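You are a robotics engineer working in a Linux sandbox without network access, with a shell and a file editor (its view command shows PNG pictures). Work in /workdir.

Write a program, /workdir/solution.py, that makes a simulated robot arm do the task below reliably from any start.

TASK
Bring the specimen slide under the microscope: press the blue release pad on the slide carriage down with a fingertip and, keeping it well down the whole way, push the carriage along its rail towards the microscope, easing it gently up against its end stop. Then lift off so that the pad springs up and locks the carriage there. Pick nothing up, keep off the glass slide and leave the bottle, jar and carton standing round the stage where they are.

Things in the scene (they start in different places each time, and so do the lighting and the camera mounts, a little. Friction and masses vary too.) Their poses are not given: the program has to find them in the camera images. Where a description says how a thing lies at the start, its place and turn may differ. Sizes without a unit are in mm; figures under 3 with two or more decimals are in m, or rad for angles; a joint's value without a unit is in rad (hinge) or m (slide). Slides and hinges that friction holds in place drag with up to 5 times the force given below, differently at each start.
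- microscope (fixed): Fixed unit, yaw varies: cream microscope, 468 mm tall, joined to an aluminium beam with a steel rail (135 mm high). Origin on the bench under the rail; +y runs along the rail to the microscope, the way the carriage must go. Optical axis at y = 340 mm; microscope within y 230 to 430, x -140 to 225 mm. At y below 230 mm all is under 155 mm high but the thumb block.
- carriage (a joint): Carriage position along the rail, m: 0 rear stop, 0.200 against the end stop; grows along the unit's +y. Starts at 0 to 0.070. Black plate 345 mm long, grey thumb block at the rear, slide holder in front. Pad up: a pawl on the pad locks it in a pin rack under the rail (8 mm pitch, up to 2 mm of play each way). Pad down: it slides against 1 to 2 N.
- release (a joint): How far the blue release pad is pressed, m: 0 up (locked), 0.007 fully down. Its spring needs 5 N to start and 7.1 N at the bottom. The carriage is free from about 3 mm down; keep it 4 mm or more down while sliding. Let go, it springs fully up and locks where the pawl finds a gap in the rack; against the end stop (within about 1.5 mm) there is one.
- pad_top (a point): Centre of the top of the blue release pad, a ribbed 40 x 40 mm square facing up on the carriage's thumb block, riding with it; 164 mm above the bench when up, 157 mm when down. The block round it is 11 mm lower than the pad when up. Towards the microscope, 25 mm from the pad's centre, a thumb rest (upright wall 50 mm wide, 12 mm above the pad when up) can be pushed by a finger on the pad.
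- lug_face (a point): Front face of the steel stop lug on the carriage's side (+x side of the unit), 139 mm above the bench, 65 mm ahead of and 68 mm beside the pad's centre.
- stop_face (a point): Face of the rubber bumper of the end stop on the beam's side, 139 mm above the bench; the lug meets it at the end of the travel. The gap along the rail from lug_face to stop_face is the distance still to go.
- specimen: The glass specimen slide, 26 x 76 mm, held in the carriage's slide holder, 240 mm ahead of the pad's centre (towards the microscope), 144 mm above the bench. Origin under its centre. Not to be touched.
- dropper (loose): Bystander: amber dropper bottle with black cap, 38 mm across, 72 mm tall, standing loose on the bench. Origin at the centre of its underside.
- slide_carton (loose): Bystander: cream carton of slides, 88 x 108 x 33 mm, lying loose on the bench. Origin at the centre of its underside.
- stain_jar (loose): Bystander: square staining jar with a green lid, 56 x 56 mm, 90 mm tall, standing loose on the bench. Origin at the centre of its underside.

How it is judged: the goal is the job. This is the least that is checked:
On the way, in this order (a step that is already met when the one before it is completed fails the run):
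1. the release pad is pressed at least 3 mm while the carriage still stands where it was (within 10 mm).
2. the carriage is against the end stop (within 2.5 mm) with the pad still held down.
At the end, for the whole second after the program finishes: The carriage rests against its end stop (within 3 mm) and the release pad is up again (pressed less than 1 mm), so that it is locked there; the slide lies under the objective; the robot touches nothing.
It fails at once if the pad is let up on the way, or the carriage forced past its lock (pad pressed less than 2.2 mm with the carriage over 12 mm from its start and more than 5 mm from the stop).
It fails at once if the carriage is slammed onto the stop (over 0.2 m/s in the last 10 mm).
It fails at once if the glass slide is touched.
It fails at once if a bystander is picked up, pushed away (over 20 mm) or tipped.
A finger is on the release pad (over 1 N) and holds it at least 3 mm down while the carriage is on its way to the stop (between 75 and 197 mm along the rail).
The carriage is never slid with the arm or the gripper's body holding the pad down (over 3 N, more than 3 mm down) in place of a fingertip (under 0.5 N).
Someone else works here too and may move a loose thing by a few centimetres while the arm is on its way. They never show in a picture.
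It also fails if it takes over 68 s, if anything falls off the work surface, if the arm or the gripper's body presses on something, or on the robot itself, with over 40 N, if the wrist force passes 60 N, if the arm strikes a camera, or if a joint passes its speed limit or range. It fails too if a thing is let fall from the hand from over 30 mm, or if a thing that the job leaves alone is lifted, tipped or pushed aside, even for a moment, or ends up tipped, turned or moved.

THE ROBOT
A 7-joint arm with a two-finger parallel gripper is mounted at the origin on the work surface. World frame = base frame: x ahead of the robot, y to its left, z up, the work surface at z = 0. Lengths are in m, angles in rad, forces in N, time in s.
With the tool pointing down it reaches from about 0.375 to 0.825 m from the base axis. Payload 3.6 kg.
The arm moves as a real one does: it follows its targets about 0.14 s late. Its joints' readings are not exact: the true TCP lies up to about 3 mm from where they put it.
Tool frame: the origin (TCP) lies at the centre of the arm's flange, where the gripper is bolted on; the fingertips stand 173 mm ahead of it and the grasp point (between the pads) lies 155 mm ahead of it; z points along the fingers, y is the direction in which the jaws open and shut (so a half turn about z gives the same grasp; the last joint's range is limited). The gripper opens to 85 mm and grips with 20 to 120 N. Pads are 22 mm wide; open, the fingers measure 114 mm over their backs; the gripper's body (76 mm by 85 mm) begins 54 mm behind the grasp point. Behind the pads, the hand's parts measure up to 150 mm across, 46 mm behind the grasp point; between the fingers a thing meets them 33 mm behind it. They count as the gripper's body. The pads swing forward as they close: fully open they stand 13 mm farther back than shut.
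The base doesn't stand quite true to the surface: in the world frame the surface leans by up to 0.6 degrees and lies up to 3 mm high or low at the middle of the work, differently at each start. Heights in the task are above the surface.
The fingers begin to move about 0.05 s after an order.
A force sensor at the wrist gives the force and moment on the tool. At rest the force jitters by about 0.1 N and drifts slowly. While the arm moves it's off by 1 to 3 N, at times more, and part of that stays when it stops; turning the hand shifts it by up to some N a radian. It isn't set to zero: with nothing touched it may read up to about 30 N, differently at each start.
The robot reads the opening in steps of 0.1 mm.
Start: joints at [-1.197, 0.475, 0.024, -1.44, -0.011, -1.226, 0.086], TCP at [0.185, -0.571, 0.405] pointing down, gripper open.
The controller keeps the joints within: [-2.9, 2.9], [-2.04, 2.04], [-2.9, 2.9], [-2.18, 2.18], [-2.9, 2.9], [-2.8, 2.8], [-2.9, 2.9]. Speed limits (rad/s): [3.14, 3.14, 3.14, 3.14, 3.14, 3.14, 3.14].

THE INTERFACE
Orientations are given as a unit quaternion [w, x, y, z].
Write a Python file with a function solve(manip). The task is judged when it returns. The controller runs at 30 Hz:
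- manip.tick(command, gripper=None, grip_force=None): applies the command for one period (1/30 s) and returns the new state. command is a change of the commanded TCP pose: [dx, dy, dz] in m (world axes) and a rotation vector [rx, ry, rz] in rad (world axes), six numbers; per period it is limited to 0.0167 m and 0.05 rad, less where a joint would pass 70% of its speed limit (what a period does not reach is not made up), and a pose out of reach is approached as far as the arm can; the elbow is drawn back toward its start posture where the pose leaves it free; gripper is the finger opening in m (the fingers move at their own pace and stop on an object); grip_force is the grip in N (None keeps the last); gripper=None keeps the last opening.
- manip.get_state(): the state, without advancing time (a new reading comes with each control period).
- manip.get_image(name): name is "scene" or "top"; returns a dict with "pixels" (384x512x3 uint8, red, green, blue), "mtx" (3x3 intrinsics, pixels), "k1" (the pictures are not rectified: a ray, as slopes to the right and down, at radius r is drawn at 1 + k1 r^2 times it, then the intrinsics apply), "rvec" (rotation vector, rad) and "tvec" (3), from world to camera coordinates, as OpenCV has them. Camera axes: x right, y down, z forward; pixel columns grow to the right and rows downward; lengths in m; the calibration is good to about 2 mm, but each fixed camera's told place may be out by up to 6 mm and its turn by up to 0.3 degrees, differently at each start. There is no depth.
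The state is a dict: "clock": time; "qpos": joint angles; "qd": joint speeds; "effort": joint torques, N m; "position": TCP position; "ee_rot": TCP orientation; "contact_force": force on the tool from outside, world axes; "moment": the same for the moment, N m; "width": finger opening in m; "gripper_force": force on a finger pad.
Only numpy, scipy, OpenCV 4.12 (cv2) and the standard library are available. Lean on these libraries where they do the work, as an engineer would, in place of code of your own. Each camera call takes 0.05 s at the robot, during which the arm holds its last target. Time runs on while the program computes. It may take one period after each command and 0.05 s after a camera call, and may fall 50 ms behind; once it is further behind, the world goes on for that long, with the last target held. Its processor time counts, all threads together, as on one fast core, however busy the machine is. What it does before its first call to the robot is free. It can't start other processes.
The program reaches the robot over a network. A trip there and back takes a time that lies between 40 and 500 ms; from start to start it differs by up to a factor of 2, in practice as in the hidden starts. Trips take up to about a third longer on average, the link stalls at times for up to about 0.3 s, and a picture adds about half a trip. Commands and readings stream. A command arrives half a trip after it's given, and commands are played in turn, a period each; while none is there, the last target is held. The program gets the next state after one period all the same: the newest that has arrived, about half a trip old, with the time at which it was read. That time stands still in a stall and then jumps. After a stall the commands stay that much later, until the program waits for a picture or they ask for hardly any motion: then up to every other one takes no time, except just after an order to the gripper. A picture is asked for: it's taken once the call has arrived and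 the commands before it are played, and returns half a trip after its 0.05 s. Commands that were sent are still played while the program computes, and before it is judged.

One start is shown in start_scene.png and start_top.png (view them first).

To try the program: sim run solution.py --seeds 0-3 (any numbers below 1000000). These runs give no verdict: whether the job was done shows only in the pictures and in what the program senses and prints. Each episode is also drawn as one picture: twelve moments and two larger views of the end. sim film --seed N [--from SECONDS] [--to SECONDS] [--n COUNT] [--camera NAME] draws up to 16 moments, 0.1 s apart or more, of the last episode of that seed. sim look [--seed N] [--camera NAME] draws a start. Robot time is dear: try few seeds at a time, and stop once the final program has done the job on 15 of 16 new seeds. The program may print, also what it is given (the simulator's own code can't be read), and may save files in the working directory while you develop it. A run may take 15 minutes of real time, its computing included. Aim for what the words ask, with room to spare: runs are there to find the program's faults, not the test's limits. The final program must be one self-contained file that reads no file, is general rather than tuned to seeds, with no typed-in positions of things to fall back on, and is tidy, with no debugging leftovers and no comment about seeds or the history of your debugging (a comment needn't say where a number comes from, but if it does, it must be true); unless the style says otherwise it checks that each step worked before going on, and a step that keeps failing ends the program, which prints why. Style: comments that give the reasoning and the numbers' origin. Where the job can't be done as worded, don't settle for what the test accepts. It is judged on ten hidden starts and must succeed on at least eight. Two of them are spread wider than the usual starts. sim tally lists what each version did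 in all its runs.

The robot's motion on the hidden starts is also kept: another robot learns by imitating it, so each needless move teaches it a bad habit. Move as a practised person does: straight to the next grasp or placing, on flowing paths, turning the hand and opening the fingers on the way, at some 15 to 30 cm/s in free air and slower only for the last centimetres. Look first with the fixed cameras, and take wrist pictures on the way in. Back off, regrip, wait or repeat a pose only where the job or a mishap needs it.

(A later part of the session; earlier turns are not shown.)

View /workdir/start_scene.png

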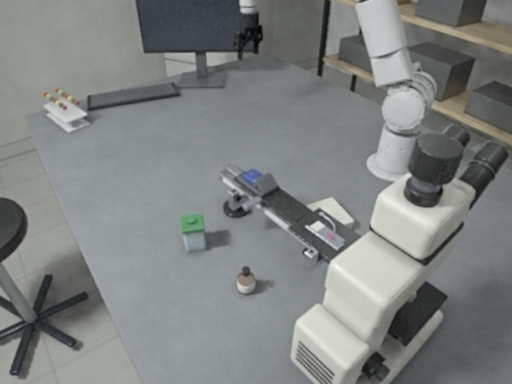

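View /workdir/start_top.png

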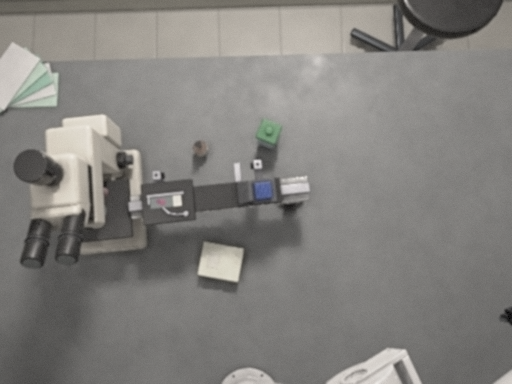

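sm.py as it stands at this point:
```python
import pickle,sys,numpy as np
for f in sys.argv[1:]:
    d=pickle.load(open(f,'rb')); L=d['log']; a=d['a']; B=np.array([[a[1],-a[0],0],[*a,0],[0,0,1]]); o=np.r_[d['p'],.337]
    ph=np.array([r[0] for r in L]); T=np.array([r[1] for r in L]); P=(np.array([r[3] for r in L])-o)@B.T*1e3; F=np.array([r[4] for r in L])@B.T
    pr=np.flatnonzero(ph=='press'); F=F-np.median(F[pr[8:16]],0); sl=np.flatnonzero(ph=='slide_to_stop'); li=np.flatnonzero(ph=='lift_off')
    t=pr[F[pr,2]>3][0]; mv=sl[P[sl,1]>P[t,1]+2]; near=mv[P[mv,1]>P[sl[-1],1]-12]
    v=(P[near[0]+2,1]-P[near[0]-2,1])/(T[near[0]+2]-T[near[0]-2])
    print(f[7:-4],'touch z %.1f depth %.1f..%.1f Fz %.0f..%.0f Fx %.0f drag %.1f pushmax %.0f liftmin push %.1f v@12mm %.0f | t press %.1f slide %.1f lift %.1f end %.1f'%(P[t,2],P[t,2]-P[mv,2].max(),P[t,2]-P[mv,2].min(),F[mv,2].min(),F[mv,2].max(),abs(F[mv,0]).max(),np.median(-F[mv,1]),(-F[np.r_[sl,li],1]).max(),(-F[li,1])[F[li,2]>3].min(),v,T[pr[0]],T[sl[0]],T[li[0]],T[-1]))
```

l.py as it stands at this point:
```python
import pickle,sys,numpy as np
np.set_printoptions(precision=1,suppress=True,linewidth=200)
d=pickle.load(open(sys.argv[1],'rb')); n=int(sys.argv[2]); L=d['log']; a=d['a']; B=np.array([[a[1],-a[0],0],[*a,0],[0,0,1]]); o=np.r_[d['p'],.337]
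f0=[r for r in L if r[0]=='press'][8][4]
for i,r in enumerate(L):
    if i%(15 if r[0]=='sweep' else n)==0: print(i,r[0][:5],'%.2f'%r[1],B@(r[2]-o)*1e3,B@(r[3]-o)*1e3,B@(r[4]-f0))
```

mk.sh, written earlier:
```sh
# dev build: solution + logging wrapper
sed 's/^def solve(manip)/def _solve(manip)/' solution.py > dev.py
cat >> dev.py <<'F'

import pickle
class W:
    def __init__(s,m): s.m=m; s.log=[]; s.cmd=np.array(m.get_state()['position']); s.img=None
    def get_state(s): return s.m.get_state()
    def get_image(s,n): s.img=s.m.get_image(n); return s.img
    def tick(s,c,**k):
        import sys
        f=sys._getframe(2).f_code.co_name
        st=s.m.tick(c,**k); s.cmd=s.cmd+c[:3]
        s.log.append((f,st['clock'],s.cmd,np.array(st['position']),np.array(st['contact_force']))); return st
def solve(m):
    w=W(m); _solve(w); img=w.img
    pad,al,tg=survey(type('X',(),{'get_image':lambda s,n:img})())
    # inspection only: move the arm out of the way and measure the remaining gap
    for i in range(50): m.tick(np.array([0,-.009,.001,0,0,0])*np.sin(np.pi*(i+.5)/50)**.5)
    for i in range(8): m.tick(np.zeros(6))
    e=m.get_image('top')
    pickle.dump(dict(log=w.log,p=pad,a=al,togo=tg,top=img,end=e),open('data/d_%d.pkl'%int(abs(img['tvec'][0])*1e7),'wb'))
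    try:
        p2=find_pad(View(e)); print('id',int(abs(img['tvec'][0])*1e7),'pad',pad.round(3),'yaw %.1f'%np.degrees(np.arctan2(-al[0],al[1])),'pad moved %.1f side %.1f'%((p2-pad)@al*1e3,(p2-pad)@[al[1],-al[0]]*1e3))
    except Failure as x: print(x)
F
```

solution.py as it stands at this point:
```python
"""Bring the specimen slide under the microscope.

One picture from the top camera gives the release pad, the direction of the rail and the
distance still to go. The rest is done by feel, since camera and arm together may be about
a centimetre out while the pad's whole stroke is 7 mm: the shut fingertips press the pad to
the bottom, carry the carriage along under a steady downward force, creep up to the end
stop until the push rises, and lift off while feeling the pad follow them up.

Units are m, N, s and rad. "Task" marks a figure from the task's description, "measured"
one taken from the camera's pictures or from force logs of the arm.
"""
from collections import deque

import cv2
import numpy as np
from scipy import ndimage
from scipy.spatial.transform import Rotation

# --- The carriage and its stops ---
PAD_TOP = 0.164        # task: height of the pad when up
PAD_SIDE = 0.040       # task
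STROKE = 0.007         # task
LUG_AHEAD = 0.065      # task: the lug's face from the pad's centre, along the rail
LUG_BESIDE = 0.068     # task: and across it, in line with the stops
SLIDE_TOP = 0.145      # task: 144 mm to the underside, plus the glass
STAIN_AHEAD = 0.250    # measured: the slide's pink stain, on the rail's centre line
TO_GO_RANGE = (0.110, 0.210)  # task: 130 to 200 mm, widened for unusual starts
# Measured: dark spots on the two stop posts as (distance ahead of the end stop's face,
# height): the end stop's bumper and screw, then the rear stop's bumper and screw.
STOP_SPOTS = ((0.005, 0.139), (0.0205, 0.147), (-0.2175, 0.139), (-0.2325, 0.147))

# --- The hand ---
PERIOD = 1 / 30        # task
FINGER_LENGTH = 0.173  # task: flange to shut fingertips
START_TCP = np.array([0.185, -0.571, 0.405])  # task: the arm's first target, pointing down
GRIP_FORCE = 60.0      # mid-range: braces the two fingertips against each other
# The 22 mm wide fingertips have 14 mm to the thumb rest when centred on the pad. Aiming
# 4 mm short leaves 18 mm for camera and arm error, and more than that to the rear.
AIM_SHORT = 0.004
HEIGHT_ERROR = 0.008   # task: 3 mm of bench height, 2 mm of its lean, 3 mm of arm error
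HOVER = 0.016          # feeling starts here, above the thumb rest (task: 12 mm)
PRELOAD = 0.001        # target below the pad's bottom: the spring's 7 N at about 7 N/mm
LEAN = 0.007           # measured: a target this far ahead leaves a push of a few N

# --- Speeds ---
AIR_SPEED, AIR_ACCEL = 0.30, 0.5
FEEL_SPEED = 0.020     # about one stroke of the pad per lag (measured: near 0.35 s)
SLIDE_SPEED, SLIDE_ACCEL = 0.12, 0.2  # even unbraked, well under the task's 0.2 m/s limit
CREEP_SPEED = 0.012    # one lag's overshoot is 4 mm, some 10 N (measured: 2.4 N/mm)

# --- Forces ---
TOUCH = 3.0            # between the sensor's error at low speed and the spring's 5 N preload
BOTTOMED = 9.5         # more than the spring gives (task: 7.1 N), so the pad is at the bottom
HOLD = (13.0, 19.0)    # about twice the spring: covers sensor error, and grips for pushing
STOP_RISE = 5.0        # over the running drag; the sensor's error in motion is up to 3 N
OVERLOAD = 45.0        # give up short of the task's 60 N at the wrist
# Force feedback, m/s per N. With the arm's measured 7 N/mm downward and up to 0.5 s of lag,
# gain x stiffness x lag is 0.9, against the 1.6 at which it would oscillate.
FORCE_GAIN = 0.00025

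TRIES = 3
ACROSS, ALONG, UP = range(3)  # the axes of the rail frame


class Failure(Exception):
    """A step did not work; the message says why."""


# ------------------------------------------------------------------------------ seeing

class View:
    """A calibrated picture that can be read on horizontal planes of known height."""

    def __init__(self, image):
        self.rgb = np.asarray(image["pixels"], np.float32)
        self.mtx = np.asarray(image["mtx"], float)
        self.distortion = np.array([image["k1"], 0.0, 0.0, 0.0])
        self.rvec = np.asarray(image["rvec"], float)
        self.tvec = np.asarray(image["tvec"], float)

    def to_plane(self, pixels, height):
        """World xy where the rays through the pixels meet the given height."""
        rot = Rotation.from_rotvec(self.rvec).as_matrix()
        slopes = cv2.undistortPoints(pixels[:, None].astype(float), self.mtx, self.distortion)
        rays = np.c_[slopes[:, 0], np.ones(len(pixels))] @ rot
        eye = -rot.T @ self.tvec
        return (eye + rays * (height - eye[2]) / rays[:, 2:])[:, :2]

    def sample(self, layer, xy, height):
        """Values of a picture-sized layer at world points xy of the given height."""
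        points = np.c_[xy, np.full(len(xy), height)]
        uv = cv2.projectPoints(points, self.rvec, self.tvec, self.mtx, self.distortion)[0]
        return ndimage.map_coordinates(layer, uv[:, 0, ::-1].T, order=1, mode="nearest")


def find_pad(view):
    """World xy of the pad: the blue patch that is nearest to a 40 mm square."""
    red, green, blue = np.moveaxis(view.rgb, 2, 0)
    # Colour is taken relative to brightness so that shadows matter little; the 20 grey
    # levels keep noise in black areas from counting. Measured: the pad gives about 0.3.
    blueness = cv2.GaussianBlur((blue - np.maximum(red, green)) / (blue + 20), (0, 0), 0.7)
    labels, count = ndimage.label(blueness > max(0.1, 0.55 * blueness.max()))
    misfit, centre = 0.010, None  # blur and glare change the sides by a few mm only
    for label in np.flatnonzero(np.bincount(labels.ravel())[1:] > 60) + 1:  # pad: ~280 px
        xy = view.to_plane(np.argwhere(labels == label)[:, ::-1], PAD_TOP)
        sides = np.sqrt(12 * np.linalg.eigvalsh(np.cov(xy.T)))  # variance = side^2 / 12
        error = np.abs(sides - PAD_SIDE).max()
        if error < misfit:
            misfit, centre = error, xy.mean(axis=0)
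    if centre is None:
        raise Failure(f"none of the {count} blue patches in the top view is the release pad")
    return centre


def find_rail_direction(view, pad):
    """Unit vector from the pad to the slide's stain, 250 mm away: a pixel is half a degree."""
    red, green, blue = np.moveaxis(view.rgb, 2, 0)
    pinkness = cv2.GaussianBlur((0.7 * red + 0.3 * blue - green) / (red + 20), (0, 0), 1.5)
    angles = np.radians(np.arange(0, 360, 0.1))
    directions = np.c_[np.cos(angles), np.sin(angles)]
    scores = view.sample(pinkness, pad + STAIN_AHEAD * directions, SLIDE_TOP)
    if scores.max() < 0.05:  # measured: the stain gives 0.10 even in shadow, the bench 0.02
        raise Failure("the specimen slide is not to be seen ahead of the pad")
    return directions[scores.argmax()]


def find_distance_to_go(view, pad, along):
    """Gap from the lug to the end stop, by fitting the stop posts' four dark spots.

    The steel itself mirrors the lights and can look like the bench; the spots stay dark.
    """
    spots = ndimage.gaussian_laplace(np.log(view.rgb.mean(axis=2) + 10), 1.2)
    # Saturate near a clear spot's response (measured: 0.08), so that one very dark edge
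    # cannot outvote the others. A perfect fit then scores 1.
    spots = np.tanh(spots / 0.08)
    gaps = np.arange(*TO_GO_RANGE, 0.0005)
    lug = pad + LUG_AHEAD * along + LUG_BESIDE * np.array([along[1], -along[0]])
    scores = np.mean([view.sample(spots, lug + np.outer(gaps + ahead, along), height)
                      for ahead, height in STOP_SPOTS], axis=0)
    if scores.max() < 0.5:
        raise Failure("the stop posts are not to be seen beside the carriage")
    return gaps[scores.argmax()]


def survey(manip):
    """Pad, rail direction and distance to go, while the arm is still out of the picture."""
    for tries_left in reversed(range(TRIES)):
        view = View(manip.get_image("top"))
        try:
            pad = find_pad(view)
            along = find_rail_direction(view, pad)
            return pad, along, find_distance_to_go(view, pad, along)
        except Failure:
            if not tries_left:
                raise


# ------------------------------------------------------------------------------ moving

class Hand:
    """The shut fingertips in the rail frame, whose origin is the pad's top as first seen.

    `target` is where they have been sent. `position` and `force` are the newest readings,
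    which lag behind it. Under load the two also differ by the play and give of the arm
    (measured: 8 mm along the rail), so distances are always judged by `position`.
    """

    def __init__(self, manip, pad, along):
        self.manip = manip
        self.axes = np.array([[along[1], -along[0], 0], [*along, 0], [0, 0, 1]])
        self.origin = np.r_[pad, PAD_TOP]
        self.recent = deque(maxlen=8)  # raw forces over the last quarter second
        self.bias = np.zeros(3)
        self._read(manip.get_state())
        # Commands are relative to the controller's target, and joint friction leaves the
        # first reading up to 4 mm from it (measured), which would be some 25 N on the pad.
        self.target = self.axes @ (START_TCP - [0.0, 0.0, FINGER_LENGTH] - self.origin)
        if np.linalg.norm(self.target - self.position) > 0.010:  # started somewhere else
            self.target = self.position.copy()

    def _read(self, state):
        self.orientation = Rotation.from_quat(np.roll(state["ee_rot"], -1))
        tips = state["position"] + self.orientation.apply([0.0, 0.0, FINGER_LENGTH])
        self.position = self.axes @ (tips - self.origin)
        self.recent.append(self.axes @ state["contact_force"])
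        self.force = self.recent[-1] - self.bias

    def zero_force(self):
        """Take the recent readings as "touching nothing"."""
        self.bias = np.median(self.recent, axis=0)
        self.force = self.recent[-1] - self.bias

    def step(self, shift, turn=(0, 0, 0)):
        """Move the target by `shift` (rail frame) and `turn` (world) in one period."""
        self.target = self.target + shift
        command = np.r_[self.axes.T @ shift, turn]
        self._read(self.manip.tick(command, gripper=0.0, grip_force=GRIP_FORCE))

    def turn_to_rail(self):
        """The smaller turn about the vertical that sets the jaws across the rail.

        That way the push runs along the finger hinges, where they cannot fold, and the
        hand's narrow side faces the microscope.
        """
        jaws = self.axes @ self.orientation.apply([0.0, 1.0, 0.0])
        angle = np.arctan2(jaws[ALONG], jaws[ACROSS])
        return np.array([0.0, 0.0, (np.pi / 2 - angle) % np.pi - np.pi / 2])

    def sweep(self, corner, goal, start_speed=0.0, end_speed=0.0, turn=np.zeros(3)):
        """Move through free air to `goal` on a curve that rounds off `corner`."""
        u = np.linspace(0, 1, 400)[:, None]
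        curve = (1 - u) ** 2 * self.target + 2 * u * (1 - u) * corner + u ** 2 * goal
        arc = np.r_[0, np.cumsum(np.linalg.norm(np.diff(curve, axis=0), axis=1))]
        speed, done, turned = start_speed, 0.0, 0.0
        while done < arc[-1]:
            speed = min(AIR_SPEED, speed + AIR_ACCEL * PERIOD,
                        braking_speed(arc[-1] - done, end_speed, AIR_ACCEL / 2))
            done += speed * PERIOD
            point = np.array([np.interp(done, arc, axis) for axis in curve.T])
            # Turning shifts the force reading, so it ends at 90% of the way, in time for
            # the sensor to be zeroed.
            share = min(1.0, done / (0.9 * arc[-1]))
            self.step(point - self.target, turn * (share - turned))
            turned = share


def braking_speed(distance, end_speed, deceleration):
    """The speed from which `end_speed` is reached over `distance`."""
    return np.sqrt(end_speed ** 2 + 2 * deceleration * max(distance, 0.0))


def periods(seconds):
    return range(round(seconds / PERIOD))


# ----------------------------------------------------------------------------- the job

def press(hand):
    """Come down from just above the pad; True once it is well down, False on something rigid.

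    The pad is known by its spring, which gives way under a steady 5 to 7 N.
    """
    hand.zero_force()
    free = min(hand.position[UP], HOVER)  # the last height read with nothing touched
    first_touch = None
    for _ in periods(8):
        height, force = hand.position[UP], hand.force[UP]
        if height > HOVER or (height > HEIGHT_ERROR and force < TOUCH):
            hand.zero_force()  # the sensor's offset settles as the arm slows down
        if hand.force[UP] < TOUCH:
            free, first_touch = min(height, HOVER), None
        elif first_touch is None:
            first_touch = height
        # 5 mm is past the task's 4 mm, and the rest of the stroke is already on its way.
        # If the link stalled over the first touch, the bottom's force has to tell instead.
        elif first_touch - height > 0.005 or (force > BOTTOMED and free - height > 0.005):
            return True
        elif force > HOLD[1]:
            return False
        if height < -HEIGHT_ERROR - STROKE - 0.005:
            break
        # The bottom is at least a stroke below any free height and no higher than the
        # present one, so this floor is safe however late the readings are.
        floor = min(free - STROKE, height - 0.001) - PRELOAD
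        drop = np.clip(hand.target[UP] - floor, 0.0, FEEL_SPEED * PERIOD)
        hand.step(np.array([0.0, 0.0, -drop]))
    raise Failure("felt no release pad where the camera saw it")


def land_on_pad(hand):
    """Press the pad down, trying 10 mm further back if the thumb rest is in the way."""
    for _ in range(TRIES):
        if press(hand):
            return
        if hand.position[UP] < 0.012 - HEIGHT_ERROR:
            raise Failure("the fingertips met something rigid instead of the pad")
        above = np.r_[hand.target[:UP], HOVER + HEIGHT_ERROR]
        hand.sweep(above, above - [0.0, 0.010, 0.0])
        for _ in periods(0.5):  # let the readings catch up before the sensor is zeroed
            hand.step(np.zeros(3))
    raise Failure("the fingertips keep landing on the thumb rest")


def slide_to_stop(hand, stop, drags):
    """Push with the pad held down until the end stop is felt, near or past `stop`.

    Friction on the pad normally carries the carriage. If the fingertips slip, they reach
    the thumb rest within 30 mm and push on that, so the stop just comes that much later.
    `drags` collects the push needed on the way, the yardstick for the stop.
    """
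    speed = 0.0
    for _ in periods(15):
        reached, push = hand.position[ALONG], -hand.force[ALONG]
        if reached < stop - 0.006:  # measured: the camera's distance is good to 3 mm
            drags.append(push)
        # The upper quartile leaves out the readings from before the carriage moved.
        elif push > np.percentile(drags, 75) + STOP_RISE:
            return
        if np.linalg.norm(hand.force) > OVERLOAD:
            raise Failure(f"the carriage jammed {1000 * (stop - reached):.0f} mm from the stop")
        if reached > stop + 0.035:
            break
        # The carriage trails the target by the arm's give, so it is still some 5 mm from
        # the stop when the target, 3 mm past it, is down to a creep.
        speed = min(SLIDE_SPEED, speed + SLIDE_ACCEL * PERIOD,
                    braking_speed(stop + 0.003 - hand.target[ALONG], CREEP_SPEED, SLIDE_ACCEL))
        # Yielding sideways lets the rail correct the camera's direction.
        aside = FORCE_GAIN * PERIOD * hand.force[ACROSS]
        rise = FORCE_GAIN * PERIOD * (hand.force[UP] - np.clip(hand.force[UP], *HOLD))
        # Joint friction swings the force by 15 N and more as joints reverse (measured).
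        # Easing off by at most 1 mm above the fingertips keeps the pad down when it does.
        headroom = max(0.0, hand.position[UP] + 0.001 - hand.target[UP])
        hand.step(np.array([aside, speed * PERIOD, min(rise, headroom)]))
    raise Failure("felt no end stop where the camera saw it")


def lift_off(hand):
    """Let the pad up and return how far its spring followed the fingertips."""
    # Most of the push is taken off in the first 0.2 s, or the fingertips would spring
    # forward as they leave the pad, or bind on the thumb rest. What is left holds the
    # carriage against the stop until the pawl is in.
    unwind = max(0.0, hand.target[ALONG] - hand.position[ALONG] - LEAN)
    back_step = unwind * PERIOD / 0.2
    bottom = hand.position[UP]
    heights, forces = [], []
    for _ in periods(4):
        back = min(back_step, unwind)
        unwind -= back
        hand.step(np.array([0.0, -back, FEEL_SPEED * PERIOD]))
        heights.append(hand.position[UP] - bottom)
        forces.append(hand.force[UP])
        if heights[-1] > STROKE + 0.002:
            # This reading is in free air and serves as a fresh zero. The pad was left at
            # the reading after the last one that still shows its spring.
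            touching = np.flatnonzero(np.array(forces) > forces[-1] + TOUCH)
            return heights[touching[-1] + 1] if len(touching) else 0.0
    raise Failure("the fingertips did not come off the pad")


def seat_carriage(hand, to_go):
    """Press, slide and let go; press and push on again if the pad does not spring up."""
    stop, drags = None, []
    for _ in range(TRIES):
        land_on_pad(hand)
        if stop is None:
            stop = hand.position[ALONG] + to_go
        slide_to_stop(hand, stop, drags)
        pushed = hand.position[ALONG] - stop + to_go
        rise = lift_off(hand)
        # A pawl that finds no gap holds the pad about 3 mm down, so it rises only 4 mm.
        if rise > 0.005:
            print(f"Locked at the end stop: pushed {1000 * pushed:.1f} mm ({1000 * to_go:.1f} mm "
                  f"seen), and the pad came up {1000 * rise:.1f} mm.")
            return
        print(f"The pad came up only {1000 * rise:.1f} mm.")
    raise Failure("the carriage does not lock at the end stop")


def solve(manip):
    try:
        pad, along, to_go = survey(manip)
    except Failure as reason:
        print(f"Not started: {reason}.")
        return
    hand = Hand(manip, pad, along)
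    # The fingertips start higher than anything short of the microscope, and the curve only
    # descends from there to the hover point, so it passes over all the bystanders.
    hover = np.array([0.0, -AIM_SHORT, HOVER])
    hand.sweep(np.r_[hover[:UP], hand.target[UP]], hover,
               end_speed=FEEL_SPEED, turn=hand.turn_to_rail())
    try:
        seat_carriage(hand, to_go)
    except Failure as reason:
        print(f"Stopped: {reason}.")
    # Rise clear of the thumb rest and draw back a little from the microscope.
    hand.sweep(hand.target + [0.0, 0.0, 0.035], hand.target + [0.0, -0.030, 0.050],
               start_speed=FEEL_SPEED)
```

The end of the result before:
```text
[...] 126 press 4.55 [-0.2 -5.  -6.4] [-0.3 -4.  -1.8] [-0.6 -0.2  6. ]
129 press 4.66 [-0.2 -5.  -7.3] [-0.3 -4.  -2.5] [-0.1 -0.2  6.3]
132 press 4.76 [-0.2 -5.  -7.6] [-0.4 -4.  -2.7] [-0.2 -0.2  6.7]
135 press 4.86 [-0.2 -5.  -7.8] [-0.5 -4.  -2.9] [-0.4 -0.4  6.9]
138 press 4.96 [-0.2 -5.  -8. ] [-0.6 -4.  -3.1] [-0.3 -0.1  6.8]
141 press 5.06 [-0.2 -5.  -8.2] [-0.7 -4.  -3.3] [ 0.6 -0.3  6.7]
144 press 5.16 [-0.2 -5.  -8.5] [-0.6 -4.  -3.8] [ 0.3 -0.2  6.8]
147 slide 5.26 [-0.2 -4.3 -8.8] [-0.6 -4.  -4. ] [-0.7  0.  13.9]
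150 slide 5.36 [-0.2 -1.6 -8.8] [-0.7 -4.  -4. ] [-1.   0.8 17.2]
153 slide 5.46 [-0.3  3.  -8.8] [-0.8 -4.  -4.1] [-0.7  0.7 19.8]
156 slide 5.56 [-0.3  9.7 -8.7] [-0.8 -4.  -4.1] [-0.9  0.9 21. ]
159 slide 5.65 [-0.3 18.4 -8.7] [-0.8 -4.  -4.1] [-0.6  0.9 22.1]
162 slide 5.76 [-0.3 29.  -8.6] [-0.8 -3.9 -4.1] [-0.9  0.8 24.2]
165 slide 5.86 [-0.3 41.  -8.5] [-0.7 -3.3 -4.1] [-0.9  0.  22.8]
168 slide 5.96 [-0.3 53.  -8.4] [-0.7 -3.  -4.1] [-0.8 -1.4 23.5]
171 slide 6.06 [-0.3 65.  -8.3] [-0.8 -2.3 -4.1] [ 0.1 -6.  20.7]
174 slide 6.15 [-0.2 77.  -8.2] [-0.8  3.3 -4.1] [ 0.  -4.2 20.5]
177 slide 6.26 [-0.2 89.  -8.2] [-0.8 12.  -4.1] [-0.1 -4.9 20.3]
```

```bash
cd /workdir; cat > ed.py <<'E'
s=open('solution.py').read()
def rep(a,b):
    global s
    assert a in s,a
    s=s.replace(a,b)
rep("SLIDE_SPEED, SLIDE_ACCEL = 0.12, 0.2  # even unbraked, well under the task's 0.2 m/s limit\n",
"# Under half the task's 0.2 m/s limit. Faster, the joints' lag bends the path into the pad\n# (measured: 35 N at 0.12 m/s).\nSLIDE_SPEED, SLIDE_ACCEL = 0.09, 0.2\n")
rep("OVERLOAD = 45.0","OVERLOAD = 50.0")
rep("height - 0.001) - PRELOAD","height - 0.002) - PRELOAD")
rep("present one, so this floor is safe however late the readings are.","present one, so however late the readings are, this floor leads it by 3 mm at most.")
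open('solution.py','w').write(s)
E
python3 ed.py; rm data/d_*; sh mk.sh
sed 's/^AIM_SHORT = 0.004/AIM_SHORT = -0.020/' dev.py > devA.py
sed 's/^        if np.linalg.norm(hand.force) > OVERLOAD/        if not hasattr(hand,"x") and reached > stop - 0.0085: hand.x=1; return\n&/' dev.py > devB.py
sim run devA.py --seeds 1 | grep -v drawn; sim run devB.py --seeds 2 | grep -v drawn;  sim run dev.py --seeds 0 | grep -v drawn; python3 sm.py data/d_406*; python3 l.py data/d_531905.pkl 3 | tail -n 60
```

```text
seed 1: ran (18.67 s)
  peaks (forces smoothed over 0.04 s; joint_speed as a share of its limit): {'wrist_N': 44.75, 'joint_speed': 0.25}
  printed:
    Locked at the end stop: pushed 178.6 mm (175.5 mm seen), and the pad came up 7.3 mm.
    id 183664 pad [ 0.582 -0.099] yaw -0.2 pad moved 177.6 side -1.1
1 run
seed 2: ran (12.57 s)
  peaks (forces smoothed over 0.04 s; joint_speed as a share of its limit): {'wrist_N': 25.25, 'joint_speed': 0.25}
  printed:
    Locked at the end stop: pushed 149.2 mm (156.5 mm seen), and the pad came up 5.1 mm.
    id 531905 pad [ 0.529 -0.171] yaw 2.1 pad moved 153.6 side -1.4
1 run
seed 0: ran (13.01 s)
  peaks (forces smoothed over 0.04 s; joint_speed as a share of its limit): {'wrist_N': 30.06, 'joint_speed': 0.36}
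  printed:
    Locked at the end stop: pushed 143.7 mm (141.5 mm seen), and the pad came up 7.3 mm.
    id 406154 pad [ 0.424 -0.229] yaw -20.2 pad moved 143.4 side -0.7
1 run
406154 touch z 1.0 depth 6.1..7.0 Fz 8..30 Fx 8 drag 3.8 pushmax 15 liftmin push 1.6 v@12mm 35 | t press 2.6 slide 4.1 lift 7.3 end 9.2
0 sweep 0.33 [-354.3 -386.4   65.1] [-354.7 -386.9   65.1] [-0.1  0.4 -0.2]
15 sweep 0.82 [-303.1 -331.7   64.8] [-354.8 -383.7   66.2] [0.3 0.  0.2]
30 sweep 1.33 [-201.  -222.5   62. ] [-283.2 -307.8   67.2] [ 0.1 -0.7 -1.6]
45 sweep 1.83 [ -98.9 -113.3   53.8] [-178.2 -196.    63.6] [ 0.7 -0.  -0.7]
60 sweep 2.33 [-22.9 -32.   37.6] [-83.4 -89.1  55. ] [-0.2  0.5 -0.7]
75 sweep 2.83 [ 3.7 -3.5 13.5] [-17.  -17.8  36.4] [-0.9  0.8 -0.8]
78 press 2.93 [ 3.7 -3.5 11.7] [ -9.4 -11.1  30.9] [-0.4  0.7 -0.5]
81 press 3.02 [ 3.7 -3.5  9.7] [-4.2 -6.4 25.6] [-0.1 -0.3 -0.3]
84 press 3.13 [ 3.7 -3.5  7.7] [-0.5 -3.8 20.3] [-0.1  0.2 -0.1]
87 press 3.23 [ 3.7 -3.5  5.7] [ 0.6 -4.1 17.6] [-0.3 -0.7 -0.2]
90 press 3.33 [ 3.7 -3.5  5.1] [ 0.8 -4.5 15.6] [-0.1 -0.5  0.3]
93 press 3.42 [ 3.7 -3.5  3.3] [ 0.3 -4.4 13. ] [-0.3 -0.2 -0. ]
96 press 3.52 [ 3.7 -3.5  1.3] [ 0.  -4.2 10.7] [-0.1 -0.1 -0.1]
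99 press 3.62 [ 3.7 -3.5 -0.7] [-0.2 -4.1  8.7] [-0.3 -0.5 -0.2]
102 press 3.73 [ 3.7 -3.5 -2.7] [-0.2 -4.   7.5] [-0.6 -0.2  0.4]
105 press 3.83 [ 3.7 -3.5 -4.5] [-0.3 -4.   5.8] [-0.4  0.1  0.3]
108 press 3.92 [ 3.7 -3.5 -6.5] [-0.3 -3.9  3.8] [-0.2  0.3  0.4]
111 press 4.03 [ 3.7 -3.5 -8.5] [-0.3 -3.9  1.8] [-0.2 -0.3 -0.3]
114 press 4.12 [  3.7  -3.5 -10.5] [-0.3 -3.9 -0.2] [-0.5 -0.3  0.1]
117 press 4.23 [  3.7  -3.5 -12.4] [-0.3 -3.9 -2.2] [-0.7  0.3  4.7]
120 press 4.33 [  3.7  -3.5 -12.4] [-0.3 -3.9 -3.5] [0.1 0.3 5. ]
123 press 4.42 [  3.7  -3.5 -12.4] [-0.3 -3.9 -5.2] [-0.2  0.2  5.7]
126 press 4.53 [  3.7  -3.5 -12.6] [-0.3 -3.8 -7.5] [-0.6  0.7  6.4]
129 slide 4.62 [  3.7  -2.2 -12.8] [-0.3 -3.8 -8.6] [-0.2  0.5  6.5]
132 slide 4.73 [  3.7   1.2 -12.9] [-0.3 -3.8 -9. ] [0.1 0.6 7. ]
135 slide 4.83 [  3.8   6.5 -13.1] [-0.4 -3.8 -9.1] [0.  0.7 7.6]
138 slide 4.93 [  3.8  13.8 -13.2] [-0.4 -3.6 -9.1] [-0.2 -0.7  7.5]
141 slide 5.03 [  3.8  22.7 -13.3] [-0.6 -3.5 -9.2] [-0.6 -0.3 12.2]
144 slide 5.13 [  3.8  31.7 -13.3] [-0.7 -3.1 -9.3] [-0.   0.7 22.7]
147 slide 5.23 [  3.8  40.7 -13.3] [-1.  -0.4 -9.3] [ 1.9 -4.3 20.5]
150 slide 5.33 [  3.8  49.7 -13.2] [-0.9  7.  -9.3] [ 0.4 -2.1 23.3]
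153 slide 5.42 [  3.8  58.7 -13.1] [-0.8 14.1 -9.2] [-0.9 -1.8 24.5]
156 slide 5.53 [  3.8  67.7 -12.9] [-0.8 23.7 -9.2] [-1.9 -2.3 24.9]
159 slide 5.62 [  3.8  76.7 -12.8] [-0.7 32.7 -9.1] [-1.  -2.3 25.2]
162 slide 5.73 [  3.7  85.7 -12.6] [-0.7 42.5 -9. ] [-0.5 -2.9 25. ]
165 slide 5.83 [  3.7  94.7 -12.5] [-0.6 50.8 -9. ] [-0.8 -2.3 24.6]
168 slide 5.93 [  3.7 103.7 -12.3] [-0.6 60.7 -8.9] [-1.3 -3.2 23.7]
171 slide 6.03 [  3.7 112.7 -12.2] [-0.5 68.9 -8.8] [-0.8 -2.1 24.2]
174 slide 6.12 [  3.7 121.7 -12.1] [-0.5 78.  -8.7] [-0.6 -2.4 23.6]
177 slide 6.22 [  3.7 130.7 -12. ] [-0.5 87.  -8.7] [-0.8 -2.3 23.1]
180 slide 6.33 [  3.7 139.7 -11.9] [-0.4 96.1 -8.6] [-0.6 -2.2 22.6]
183 slide 6.43 [  3.6 147.2 -11.8] [ -0.4 105.9  -8.5] [-0.3 -2.4 22.2]
186 slide 6.53 [  3.6 152.6 -11.7] [ -0.3 114.1  -8.5] [-0.4 -2.9 22. ]
189 slide 6.62 [  3.6 155.8 -11.6] [ -0.3 123.1  -8.4] [-1.6 -2.9 22.5]
192 slide 6.73 [  3.6 157.2 -11.5] [ -0.3 132.5  -8.3] [-0.9 -1.9 22.2]
195 slide 6.83 [  3.6 158.4 -11.4] [ -0.2 139.6  -8.3] [-1.5 -1.9 22.9]
198 slide 6.93 [  3.5 159.6 -11.3] [ -0.2 144.6  -8.3] [-1.9 -1.8 22.9]
201 lift_ 7.03 [  3.5 159.1 -10.6] [ -0.2 147.4  -8.2] [-1.8 -1.4 22. ]
204 lift_ 7.13 [  3.5 155.4  -8.6] [ -0.2 149.2  -8.2] [-1.6 -2.  21.3]
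207 lift_ 7.22 [  3.5 152.9  -6.6] [ -0.3 150.3  -8.2] [-1.4 -1.7 20.5]
210 lift_ 7.33 [  3.5 152.9  -4.6] [ -0.3 151.6  -8.2] [-1.1 -1.6 19.7]
213 lift_ 7.42 [  3.5 152.9  -2.6] [ -0.4 151.6  -8.1] [-0.6 -1.7 16.1]
216 lift_ 7.53 [  3.5 152.9  -0.6] [ -0.6 151.   -8. ] [ 1.8 -1.4  8.4]
219 lift_ 7.62 [  3.5 152.9   1.4] [ -0.6 150.4  -7.2] [ 2.9 -0.3  6.2]
222 lift_ 7.73 [  3.5 152.9   3.4] [ -0.6 150.4  -5.3] [ 3.1 -0.5  5.3]
225 lift_ 7.83 [  3.5 152.9   5.4] [ -0.6 150.4  -3.5] [ 2.9 -0.6  5.1]
228 lift_ 7.92 [  3.5 152.9   7.4] [ -1.9 150.7  -2.4] [-0.8 -0.1 -0.5]
231 lift_ 8.03 [  3.5 152.9   9.4] [ -1.7 151.    0.9] [-0.3 -0.2  0.1]
240 sweep 8.32 [  3.5 146.2  37.9] [ -0.7 154.4   9.6] [-0.3  0.6 -0.3]
```

```bash
cd /workdir; cat > ed.py <<'E'
s=open('solution.py').read()
def rep(a,b):
    global s
    assert a in s,a
    s=s.replace(a,b)
rep("""        # A pawl that finds no gap holds the pad about 3 mm down, so it rises only 4 mm.
        if rise > 0.005:""","""        # Measured: this reads 7 to 8 mm with the pawl in a gap, 5 mm with it on a pin.
        if rise > 0.0062:""")
rep("if reached < stop - 0.006:  # measured: the camera's distance is good to 3 mm","if reached < stop - 0.003:  # measured: the camera's distance is good to 3 mm")
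open('solution.py','w').write(s)
E
python3 ed.py; sh mk.sh
sed 's/^        if np.linalg.norm(hand.force) > OVERLOAD/        if not hasattr(hand,"x") and reached > stop - 0.0085: hand.x=1; return\n&/' dev.py > devB.py
sim run devB.py --seeds 2 | grep -v drawn; cat solution.py
```

```text
seed 2: ran (16.92 s)
  peaks (forces smoothed over 0.04 s; joint_speed as a share of its limit): {'wrist_N': 25.25, 'joint_speed': 0.25}
  printed:
    The pad came up only 5.1 mm.
    Locked at the end stop: pushed 160.8 mm (156.5 mm seen), and the pad came up 7.4 mm.
    id 531905 pad [ 0.529 -0.171] yaw 2.1 pad moved 158.4 side -1.1
1 run
"""Bring the specimen slide under the microscope.

One picture from the top camera gives the release pad, the direction of the rail and the
distance still to go. The rest is done by feel, since camera and arm together may be about
a centimetre out while the pad's whole stroke is 7 mm: the shut fingertips press the pad to
the bottom, carry the carriage along under a steady downward force, creep up to the end
stop until the push rises, and lift off while feeling the pad follow them up.

Units are m, N, s and rad. "Task" marks a figure from the task's description, "measured"
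one taken from the camera's pictures or from force logs of the arm.
"""
from collections import deque

import cv2
import numpy as np
from scipy import ndimage
from scipy.spatial.transform import Rotation

# --- The carriage and its stops ---
PAD_TOP = 0.164        # task: height of the pad when up
PAD_SIDE = 0.040       # task
STROKE = 0.007         # task
LUG_AHEAD = 0.065      # task: the lug's face from the pad's centre, along the rail
LUG_BESIDE = 0.068     # task: and across it, in line with the stops
SLIDE_TOP = 0.145      # task: 144 mm to the underside, plus the glass
STAIN_AHEAD = 0.250    # measured: the slide's pink stain, on the rail's centre line
TO_GO_RANGE = (0.110, 0.210)  # task: 130 to 200 mm, widened for unusual starts
# Measured: dark spots on the two stop posts as (distance ahead of the end stop's face,
# height): the end stop's bumper and screw, then the rear stop's bumper and screw.
STOP_SPOTS = ((0.005, 0.139), (0.0205, 0.147), (-0.2175, 0.139), (-0.2325, 0.147))

# --- The hand ---
PERIOD = 1 / 30        # task
FINGER_LENGTH = 0.173  # task: flange to shut fingertips
START_TCP = np.array([0.185, -0.571, 0.405])  # task: the arm's first target, pointing down
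GRIP_FORCE = 60.0      # mid-range: braces the two fingertips against each other
# The 22 mm wide fingertips have 14 mm to the thumb rest when centred on the pad. Aiming
# 4 mm short leaves 18 mm for camera and arm error, and more than that to the rear.
AIM_SHORT = 0.004
HEIGHT_ERROR = 0.008   # task: 3 mm of bench height, 2 mm of its lean, 3 mm of arm error
HOVER = 0.016          # feeling starts here, above the thumb rest (task: 12 mm)
PRELOAD = 0.001        # target below the pad's bottom: the spring's 7 N at about 7 N/mm
LEAN = 0.007           # measured: a target this far ahead leaves a push of a few N

# --- Speeds ---
AIR_SPEED, AIR_ACCEL = 0.30, 0.5
FEEL_SPEED = 0.020     # about one stroke of the pad per lag (measured: near 0.35 s)
# Under half the task's 0.2 m/s limit. Faster, the joints' lag bends the path into the pad
# (measured: 35 N at 0.12 m/s).
SLIDE_SPEED, SLIDE_ACCEL = 0.09, 0.2
CREEP_SPEED = 0.012    # one lag's overshoot is 4 mm, some 10 N (measured: 2.4 N/mm)

# --- Forces ---
TOUCH = 3.0            # between the sensor's error at low speed and the spring's 5 N preload
BOTTOMED = 9.5         # more than the spring gives (task: 7.1 N), so the pad is at the bottom
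HOLD = (13.0, 19.0)    # about twice the spring: covers sensor error, and grips for pushing
STOP_RISE = 5.0        # over the running drag; the sensor's error in motion is up to 3 N
OVERLOAD = 50.0        # give up short of the task's 60 N at the wrist
# Force feedback, m/s per N. With the arm's measured 7 N/mm downward and up to 0.5 s of lag,
# gain x stiffness x lag is 0.9, against the 1.6 at which it would oscillate.
FORCE_GAIN = 0.00025

TRIES = 3
ACROSS, ALONG, UP = range(3)  # the axes of the rail frame


class Failure(Exception):
    """A step did not work; the message says why."""


# ------------------------------------------------------------------------------ seeing

class View:
    """A calibrated picture that can be read on horizontal planes of known height."""

    def __init__(self, image):
        self.rgb = np.asarray(image["pixels"], np.float32)
        self.mtx = np.asarray(image["mtx"], float)
        self.distortion = np.array([image["k1"], 0.0, 0.0, 0.0])
        self.rvec = np.asarray(image["rvec"], float)
        self.tvec = np.asarray(image["tvec"], float)

    def to_plane(self, pixels, height):
        """World xy where the rays through the pixels meet the given height."""
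        rot = Rotation.from_rotvec(self.rvec).as_matrix()
        slopes = cv2.undistortPoints(pixels[:, None].astype(float), self.mtx, self.distortion)
        rays = np.c_[slopes[:, 0], np.ones(len(pixels))] @ rot
        eye = -rot.T @ self.tvec
        return (eye + rays * (height - eye[2]) / rays[:, 2:])[:, :2]

    def sample(self, layer, xy, height):
        """Values of a picture-sized layer at world points xy of the given height."""
        points = np.c_[xy, np.full(len(xy), height)]
        uv = cv2.projectPoints(points, self.rvec, self.tvec, self.mtx, self.distortion)[0]
        return ndimage.map_coordinates(layer, uv[:, 0, ::-1].T, order=1, mode="nearest")


def find_pad(view):
    """World xy of the pad: the blue patch that is nearest to a 40 mm square."""
    red, green, blue = np.moveaxis(view.rgb, 2, 0)
    # Colour is taken relative to brightness so that shadows matter little; the 20 grey
    # levels keep noise in black areas from counting. Measured: the pad gives about 0.3.
    blueness = cv2.GaussianBlur((blue - np.maximum(red, green)) / (blue + 20), (0, 0), 0.7)
    labels, count = ndimage.label(blueness > max(0.1, 0.55 * blueness.max()))
    misfit, centre = 0.010, None  # blur and glare change the sides by a few mm only
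    for label in np.flatnonzero(np.bincount(labels.ravel())[1:] > 60) + 1:  # pad: ~280 px
        xy = view.to_plane(np.argwhere(labels == label)[:, ::-1], PAD_TOP)
        sides = np.sqrt(12 * np.linalg.eigvalsh(np.cov(xy.T)))  # variance = side^2 / 12
        error = np.abs(sides - PAD_SIDE).max()
        if error < misfit:
            misfit, centre = error, xy.mean(axis=0)
    if centre is None:
        raise Failure(f"none of the {count} blue patches in the top view is the release pad")
    return centre


def find_rail_direction(view, pad):
    """Unit vector from the pad to the slide's stain, 250 mm away: a pixel is half a degree."""
    red, green, blue = np.moveaxis(view.rgb, 2, 0)
    pinkness = cv2.GaussianBlur((0.7 * red + 0.3 * blue - green) / (red + 20), (0, 0), 1.5)
    angles = np.radians(np.arange(0, 360, 0.1))
    directions = np.c_[np.cos(angles), np.sin(angles)]
    scores = view.sample(pinkness, pad + STAIN_AHEAD * directions, SLIDE_TOP)
    if scores.max() < 0.05:  # measured: the stain gives 0.10 even in shadow, the bench 0.02
        raise Failure("the specimen slide is not to be seen ahead of the pad")
    return directions[scores.argmax()]


def find_distance_to_go(view, pad, along):
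    """Gap from the lug to the end stop, by fitting the stop posts' four dark spots.

    The steel itself mirrors the lights and can look like the bench; the spots stay dark.
    """
    spots = ndimage.gaussian_laplace(np.log(view.rgb.mean(axis=2) + 10), 1.2)
    # Saturate near a clear spot's response (measured: 0.08), so that one very dark edge
    # cannot outvote the others. A perfect fit then scores 1.
    spots = np.tanh(spots / 0.08)
    gaps = np.arange(*TO_GO_RANGE, 0.0005)
    lug = pad + LUG_AHEAD * along + LUG_BESIDE * np.array([along[1], -along[0]])
    scores = np.mean([view.sample(spots, lug + np.outer(gaps + ahead, along), height)
                      for ahead, height in STOP_SPOTS], axis=0)
    if scores.max() < 0.5:
        raise Failure("the stop posts are not to be seen beside the carriage")
    return gaps[scores.argmax()]


def survey(manip):
    """Pad, rail direction and distance to go, while the arm is still out of the picture."""
    for tries_left in reversed(range(TRIES)):
        view = View(manip.get_image("top"))
        try:
            pad = find_pad(view)
            along = find_rail_direction(view, pad)
            return pad, along, find_distance_to_go(view, pad, along)
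        except Failure:
            if not tries_left:
                raise


# ------------------------------------------------------------------------------ moving

class Hand:
    """The shut fingertips in the rail frame, whose origin is the pad's top as first seen.

    `target` is where they have been sent. `position` and `force` are the newest readings,
    which lag behind it. Under load the two also differ by the play and give of the arm
    (measured: 8 mm along the rail), so distances are always judged by `position`.
    """

    def __init__(self, manip, pad, along):
        self.manip = manip
        self.axes = np.array([[along[1], -along[0], 0], [*along, 0], [0, 0, 1]])
        self.origin = np.r_[pad, PAD_TOP]
        self.recent = deque(maxlen=8)  # raw forces over the last quarter second
        self.bias = np.zeros(3)
        self._read(manip.get_state())
        # Commands are relative to the controller's target, and joint friction leaves the
        # first reading up to 4 mm from it (measured), which would be some 25 N on the pad.
        self.target = self.axes @ (START_TCP - [0.0, 0.0, FINGER_LENGTH] - self.origin)
        if np.linalg.norm(self.target - self.position) > 0.010:  # started somewhere else
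            self.target = self.position.copy()

    def _read(self, state):
        self.orientation = Rotation.from_quat(np.roll(state["ee_rot"], -1))
        tips = state["position"] + self.orientation.apply([0.0, 0.0, FINGER_LENGTH])
        self.position = self.axes @ (tips - self.origin)
        self.recent.append(self.axes @ state["contact_force"])
        self.force = self.recent[-1] - self.bias

    def zero_force(self):
        """Take the recent readings as "touching nothing"."""
        self.bias = np.median(self.recent, axis=0)
        self.force = self.recent[-1] - self.bias

    def step(self, shift, turn=(0, 0, 0)):
        """Move the target by `shift` (rail frame) and `turn` (world) in one period."""
        self.target = self.target + shift
        command = np.r_[self.axes.T @ shift, turn]
        self._read(self.manip.tick(command, gripper=0.0, grip_force=GRIP_FORCE))

    def turn_to_rail(self):
        """The smaller turn about the vertical that sets the jaws across the rail.

        That way the push runs along the finger hinges, where they cannot fold, and the
        hand's narrow side faces the microscope.
        """
        jaws = self.axes @ self.orientation.apply([0.0, 1.0, 0.0])
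        angle = np.arctan2(jaws[ALONG], jaws[ACROSS])
        return np.array([0.0, 0.0, (np.pi / 2 - angle) % np.pi - np.pi / 2])

    def sweep(self, corner, goal, start_speed=0.0, end_speed=0.0, turn=np.zeros(3)):
        """Move through free air to `goal` on a curve that rounds off `corner`."""
        u = np.linspace(0, 1, 400)[:, None]
        curve = (1 - u) ** 2 * self.target + 2 * u * (1 - u) * corner + u ** 2 * goal
        arc = np.r_[0, np.cumsum(np.linalg.norm(np.diff(curve, axis=0), axis=1))]
        speed, done, turned = start_speed, 0.0, 0.0
        while done < arc[-1]:
            speed = min(AIR_SPEED, speed + AIR_ACCEL * PERIOD,
                        braking_speed(arc[-1] - done, end_speed, AIR_ACCEL / 2))
            done += speed * PERIOD
            point = np.array([np.interp(done, arc, axis) for axis in curve.T])
            # Turning shifts the force reading, so it ends at 90% of the way, in time for
            # the sensor to be zeroed.
            share = min(1.0, done / (0.9 * arc[-1]))
            self.step(point - self.target, turn * (share - turned))
            turned = share


def braking_speed(distance, end_speed, deceleration):
    """The speed from which `end_speed` is reached over `distance`."""
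    return np.sqrt(end_speed ** 2 + 2 * deceleration * max(distance, 0.0))


def periods(seconds):
    return range(round(seconds / PERIOD))


# ----------------------------------------------------------------------------- the job

def press(hand):
    """Come down from just above the pad; True once it is well down, False on something rigid.

    The pad is known by its spring, which gives way under a steady 5 to 7 N.
    """
    hand.zero_force()
    free = min(hand.position[UP], HOVER)  # the last height read with nothing touched
    first_touch = None
    for _ in periods(8):
        height, force = hand.position[UP], hand.force[UP]
        if height > HOVER or (height > HEIGHT_ERROR and force < TOUCH):
            hand.zero_force()  # the sensor's offset settles as the arm slows down
        if hand.force[UP] < TOUCH:
            free, first_touch = min(height, HOVER), None
        elif first_touch is None:
            first_touch = height
        # 5 mm is past the task's 4 mm, and the rest of the stroke is already on its way.
        # If the link stalled over the first touch, the bottom's force has to tell instead.
        elif first_touch - height > 0.005 or (force > BOTTOMED and free - height > 0.005):
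            return True
        elif force > HOLD[1]:
            return False
        if height < -HEIGHT_ERROR - STROKE - 0.005:
            break
        # The bottom is at least a stroke below any free height and no higher than the
        # present one, so however late the readings are, this floor leads it by 3 mm at most.
        floor = min(free - STROKE, height - 0.002) - PRELOAD
        drop = np.clip(hand.target[UP] - floor, 0.0, FEEL_SPEED * PERIOD)
        hand.step(np.array([0.0, 0.0, -drop]))
    raise Failure("felt no release pad where the camera saw it")


def land_on_pad(hand):
    """Press the pad down, trying 10 mm further back if the thumb rest is in the way."""
    for _ in range(TRIES):
        if press(hand):
            return
        if hand.position[UP] < 0.012 - HEIGHT_ERROR:
            raise Failure("the fingertips met something rigid instead of the pad")
        above = np.r_[hand.target[:UP], HOVER + HEIGHT_ERROR]
        hand.sweep(above, above - [0.0, 0.010, 0.0])
        for _ in periods(0.5):  # let the readings catch up before the sensor is zeroed
            hand.step(np.zeros(3))
    raise Failure("the fingertips keep landing on the thumb rest")


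def slide_to_stop(hand, stop, drags):
    """Push with the pad held down until the end stop is felt, near or past `stop`.

    Friction on the pad normally carries the carriage. If the fingertips slip, they reach
    the thumb rest within 30 mm and push on that, so the stop just comes that much later.
    `drags` collects the push needed on the way, the yardstick for the stop.
    """
    speed = 0.0
    for _ in periods(15):
        reached, push = hand.position[ALONG], -hand.force[ALONG]
        if reached < stop - 0.003:  # measured: the camera's distance is good to 3 mm
            drags.append(push)
        # The upper quartile leaves out the readings from before the carriage moved.
        elif push > np.percentile(drags, 75) + STOP_RISE:
            return
        if np.linalg.norm(hand.force) > OVERLOAD:
            raise Failure(f"the carriage jammed {1000 * (stop - reached):.0f} mm from the stop")
        if reached > stop + 0.035:
            break
        # The carriage trails the target by the arm's give, so it is still some 5 mm from
        # the stop when the target, 3 mm past it, is down to a creep.
        speed = min(SLIDE_SPEED, speed + SLIDE_ACCEL * PERIOD,
                    braking_speed(stop + 0.003 - hand.target[ALONG], CREEP_SPEED, SLIDE_ACCEL))
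        # Yielding sideways lets the rail correct the camera's direction.
        aside = FORCE_GAIN * PERIOD * hand.force[ACROSS]
        rise = FORCE_GAIN * PERIOD * (hand.force[UP] - np.clip(hand.force[UP], *HOLD))
        # Joint friction swings the force by 15 N and more as joints reverse (measured).
        # Easing off by at most 1 mm above the fingertips keeps the pad down when it does.
        headroom = max(0.0, hand.position[UP] + 0.001 - hand.target[UP])
        hand.step(np.array([aside, speed * PERIOD, min(rise, headroom)]))
    raise Failure("felt no end stop where the camera saw it")


def lift_off(hand):
    """Let the pad up and return how far its spring followed the fingertips."""
    # Most of the push is taken off in the first 0.2 s, or the fingertips would spring
    # forward as they leave the pad, or bind on the thumb rest. What is left holds the
    # carriage against the stop until the pawl is in.
    unwind = max(0.0, hand.target[ALONG] - hand.position[ALONG] - LEAN)
    back_step = unwind * PERIOD / 0.2
    bottom = hand.position[UP]
    heights, forces = [], []
    for _ in periods(4):
        back = min(back_step, unwind)
        unwind -= back
        hand.step(np.array([0.0, -back, FEEL_SPEED * PERIOD]))
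        heights.append(hand.position[UP] - bottom)
        forces.append(hand.force[UP])
        if heights[-1] > STROKE + 0.002:
            # This reading is in free air and serves as a fresh zero. The pad was left at
            # the reading after the last one that still shows its spring.
            touching = np.flatnonzero(np.array(forces) > forces[-1] + TOUCH)
            return heights[touching[-1] + 1] if len(touching) else 0.0
    raise Failure("the fingertips did not come off the pad")


def seat_carriage(hand, to_go):
    """Press, slide and let go; press and push on again if the pad does not spring up."""
    stop, drags = None, []
    for _ in range(TRIES):
        land_on_pad(hand)
        if stop is None:
            stop = hand.position[ALONG] + to_go
        slide_to_stop(hand, stop, drags)
        pushed = hand.position[ALONG] - stop + to_go
        rise = lift_off(hand)
        # Measured: this reads 7 to 8 mm with the pawl in a gap, 5 mm with it on a pin.
        if rise > 0.0062:
            print(f"Locked at the end stop: pushed {1000 * pushed:.1f} mm ({1000 * to_go:.1f} mm "
                  f"seen), and the pad came up {1000 * rise:.1f} mm.")
            return
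        print(f"The pad came up only {1000 * rise:.1f} mm.")
    raise Failure("the carriage does not lock at the end stop")


def solve(manip):
    try:
        pad, along, to_go = survey(manip)
    except Failure as reason:
        print(f"Not started: {reason}.")
        return
    hand = Hand(manip, pad, along)
    # The fingertips start higher than anything short of the microscope, and the curve only
    # descends from there to the hover point, so it passes over all the bystanders.
    hover = np.array([0.0, -AIM_SHORT, HOVER])
    hand.sweep(np.r_[hover[:UP], hand.target[UP]], hover,
               end_speed=FEEL_SPEED, turn=hand.turn_to_rail())
    try:
        seat_carriage(hand, to_go)
    except Failure as reason:
        print(f"Stopped: {reason}.")
    # Rise clear of the thumb rest and draw back a little from the microscope.
    hand.sweep(hand.target + [0.0, 0.0, 0.035], hand.target + [0.0, -0.030, 0.050],
               start_speed=FEEL_SPEED)
```

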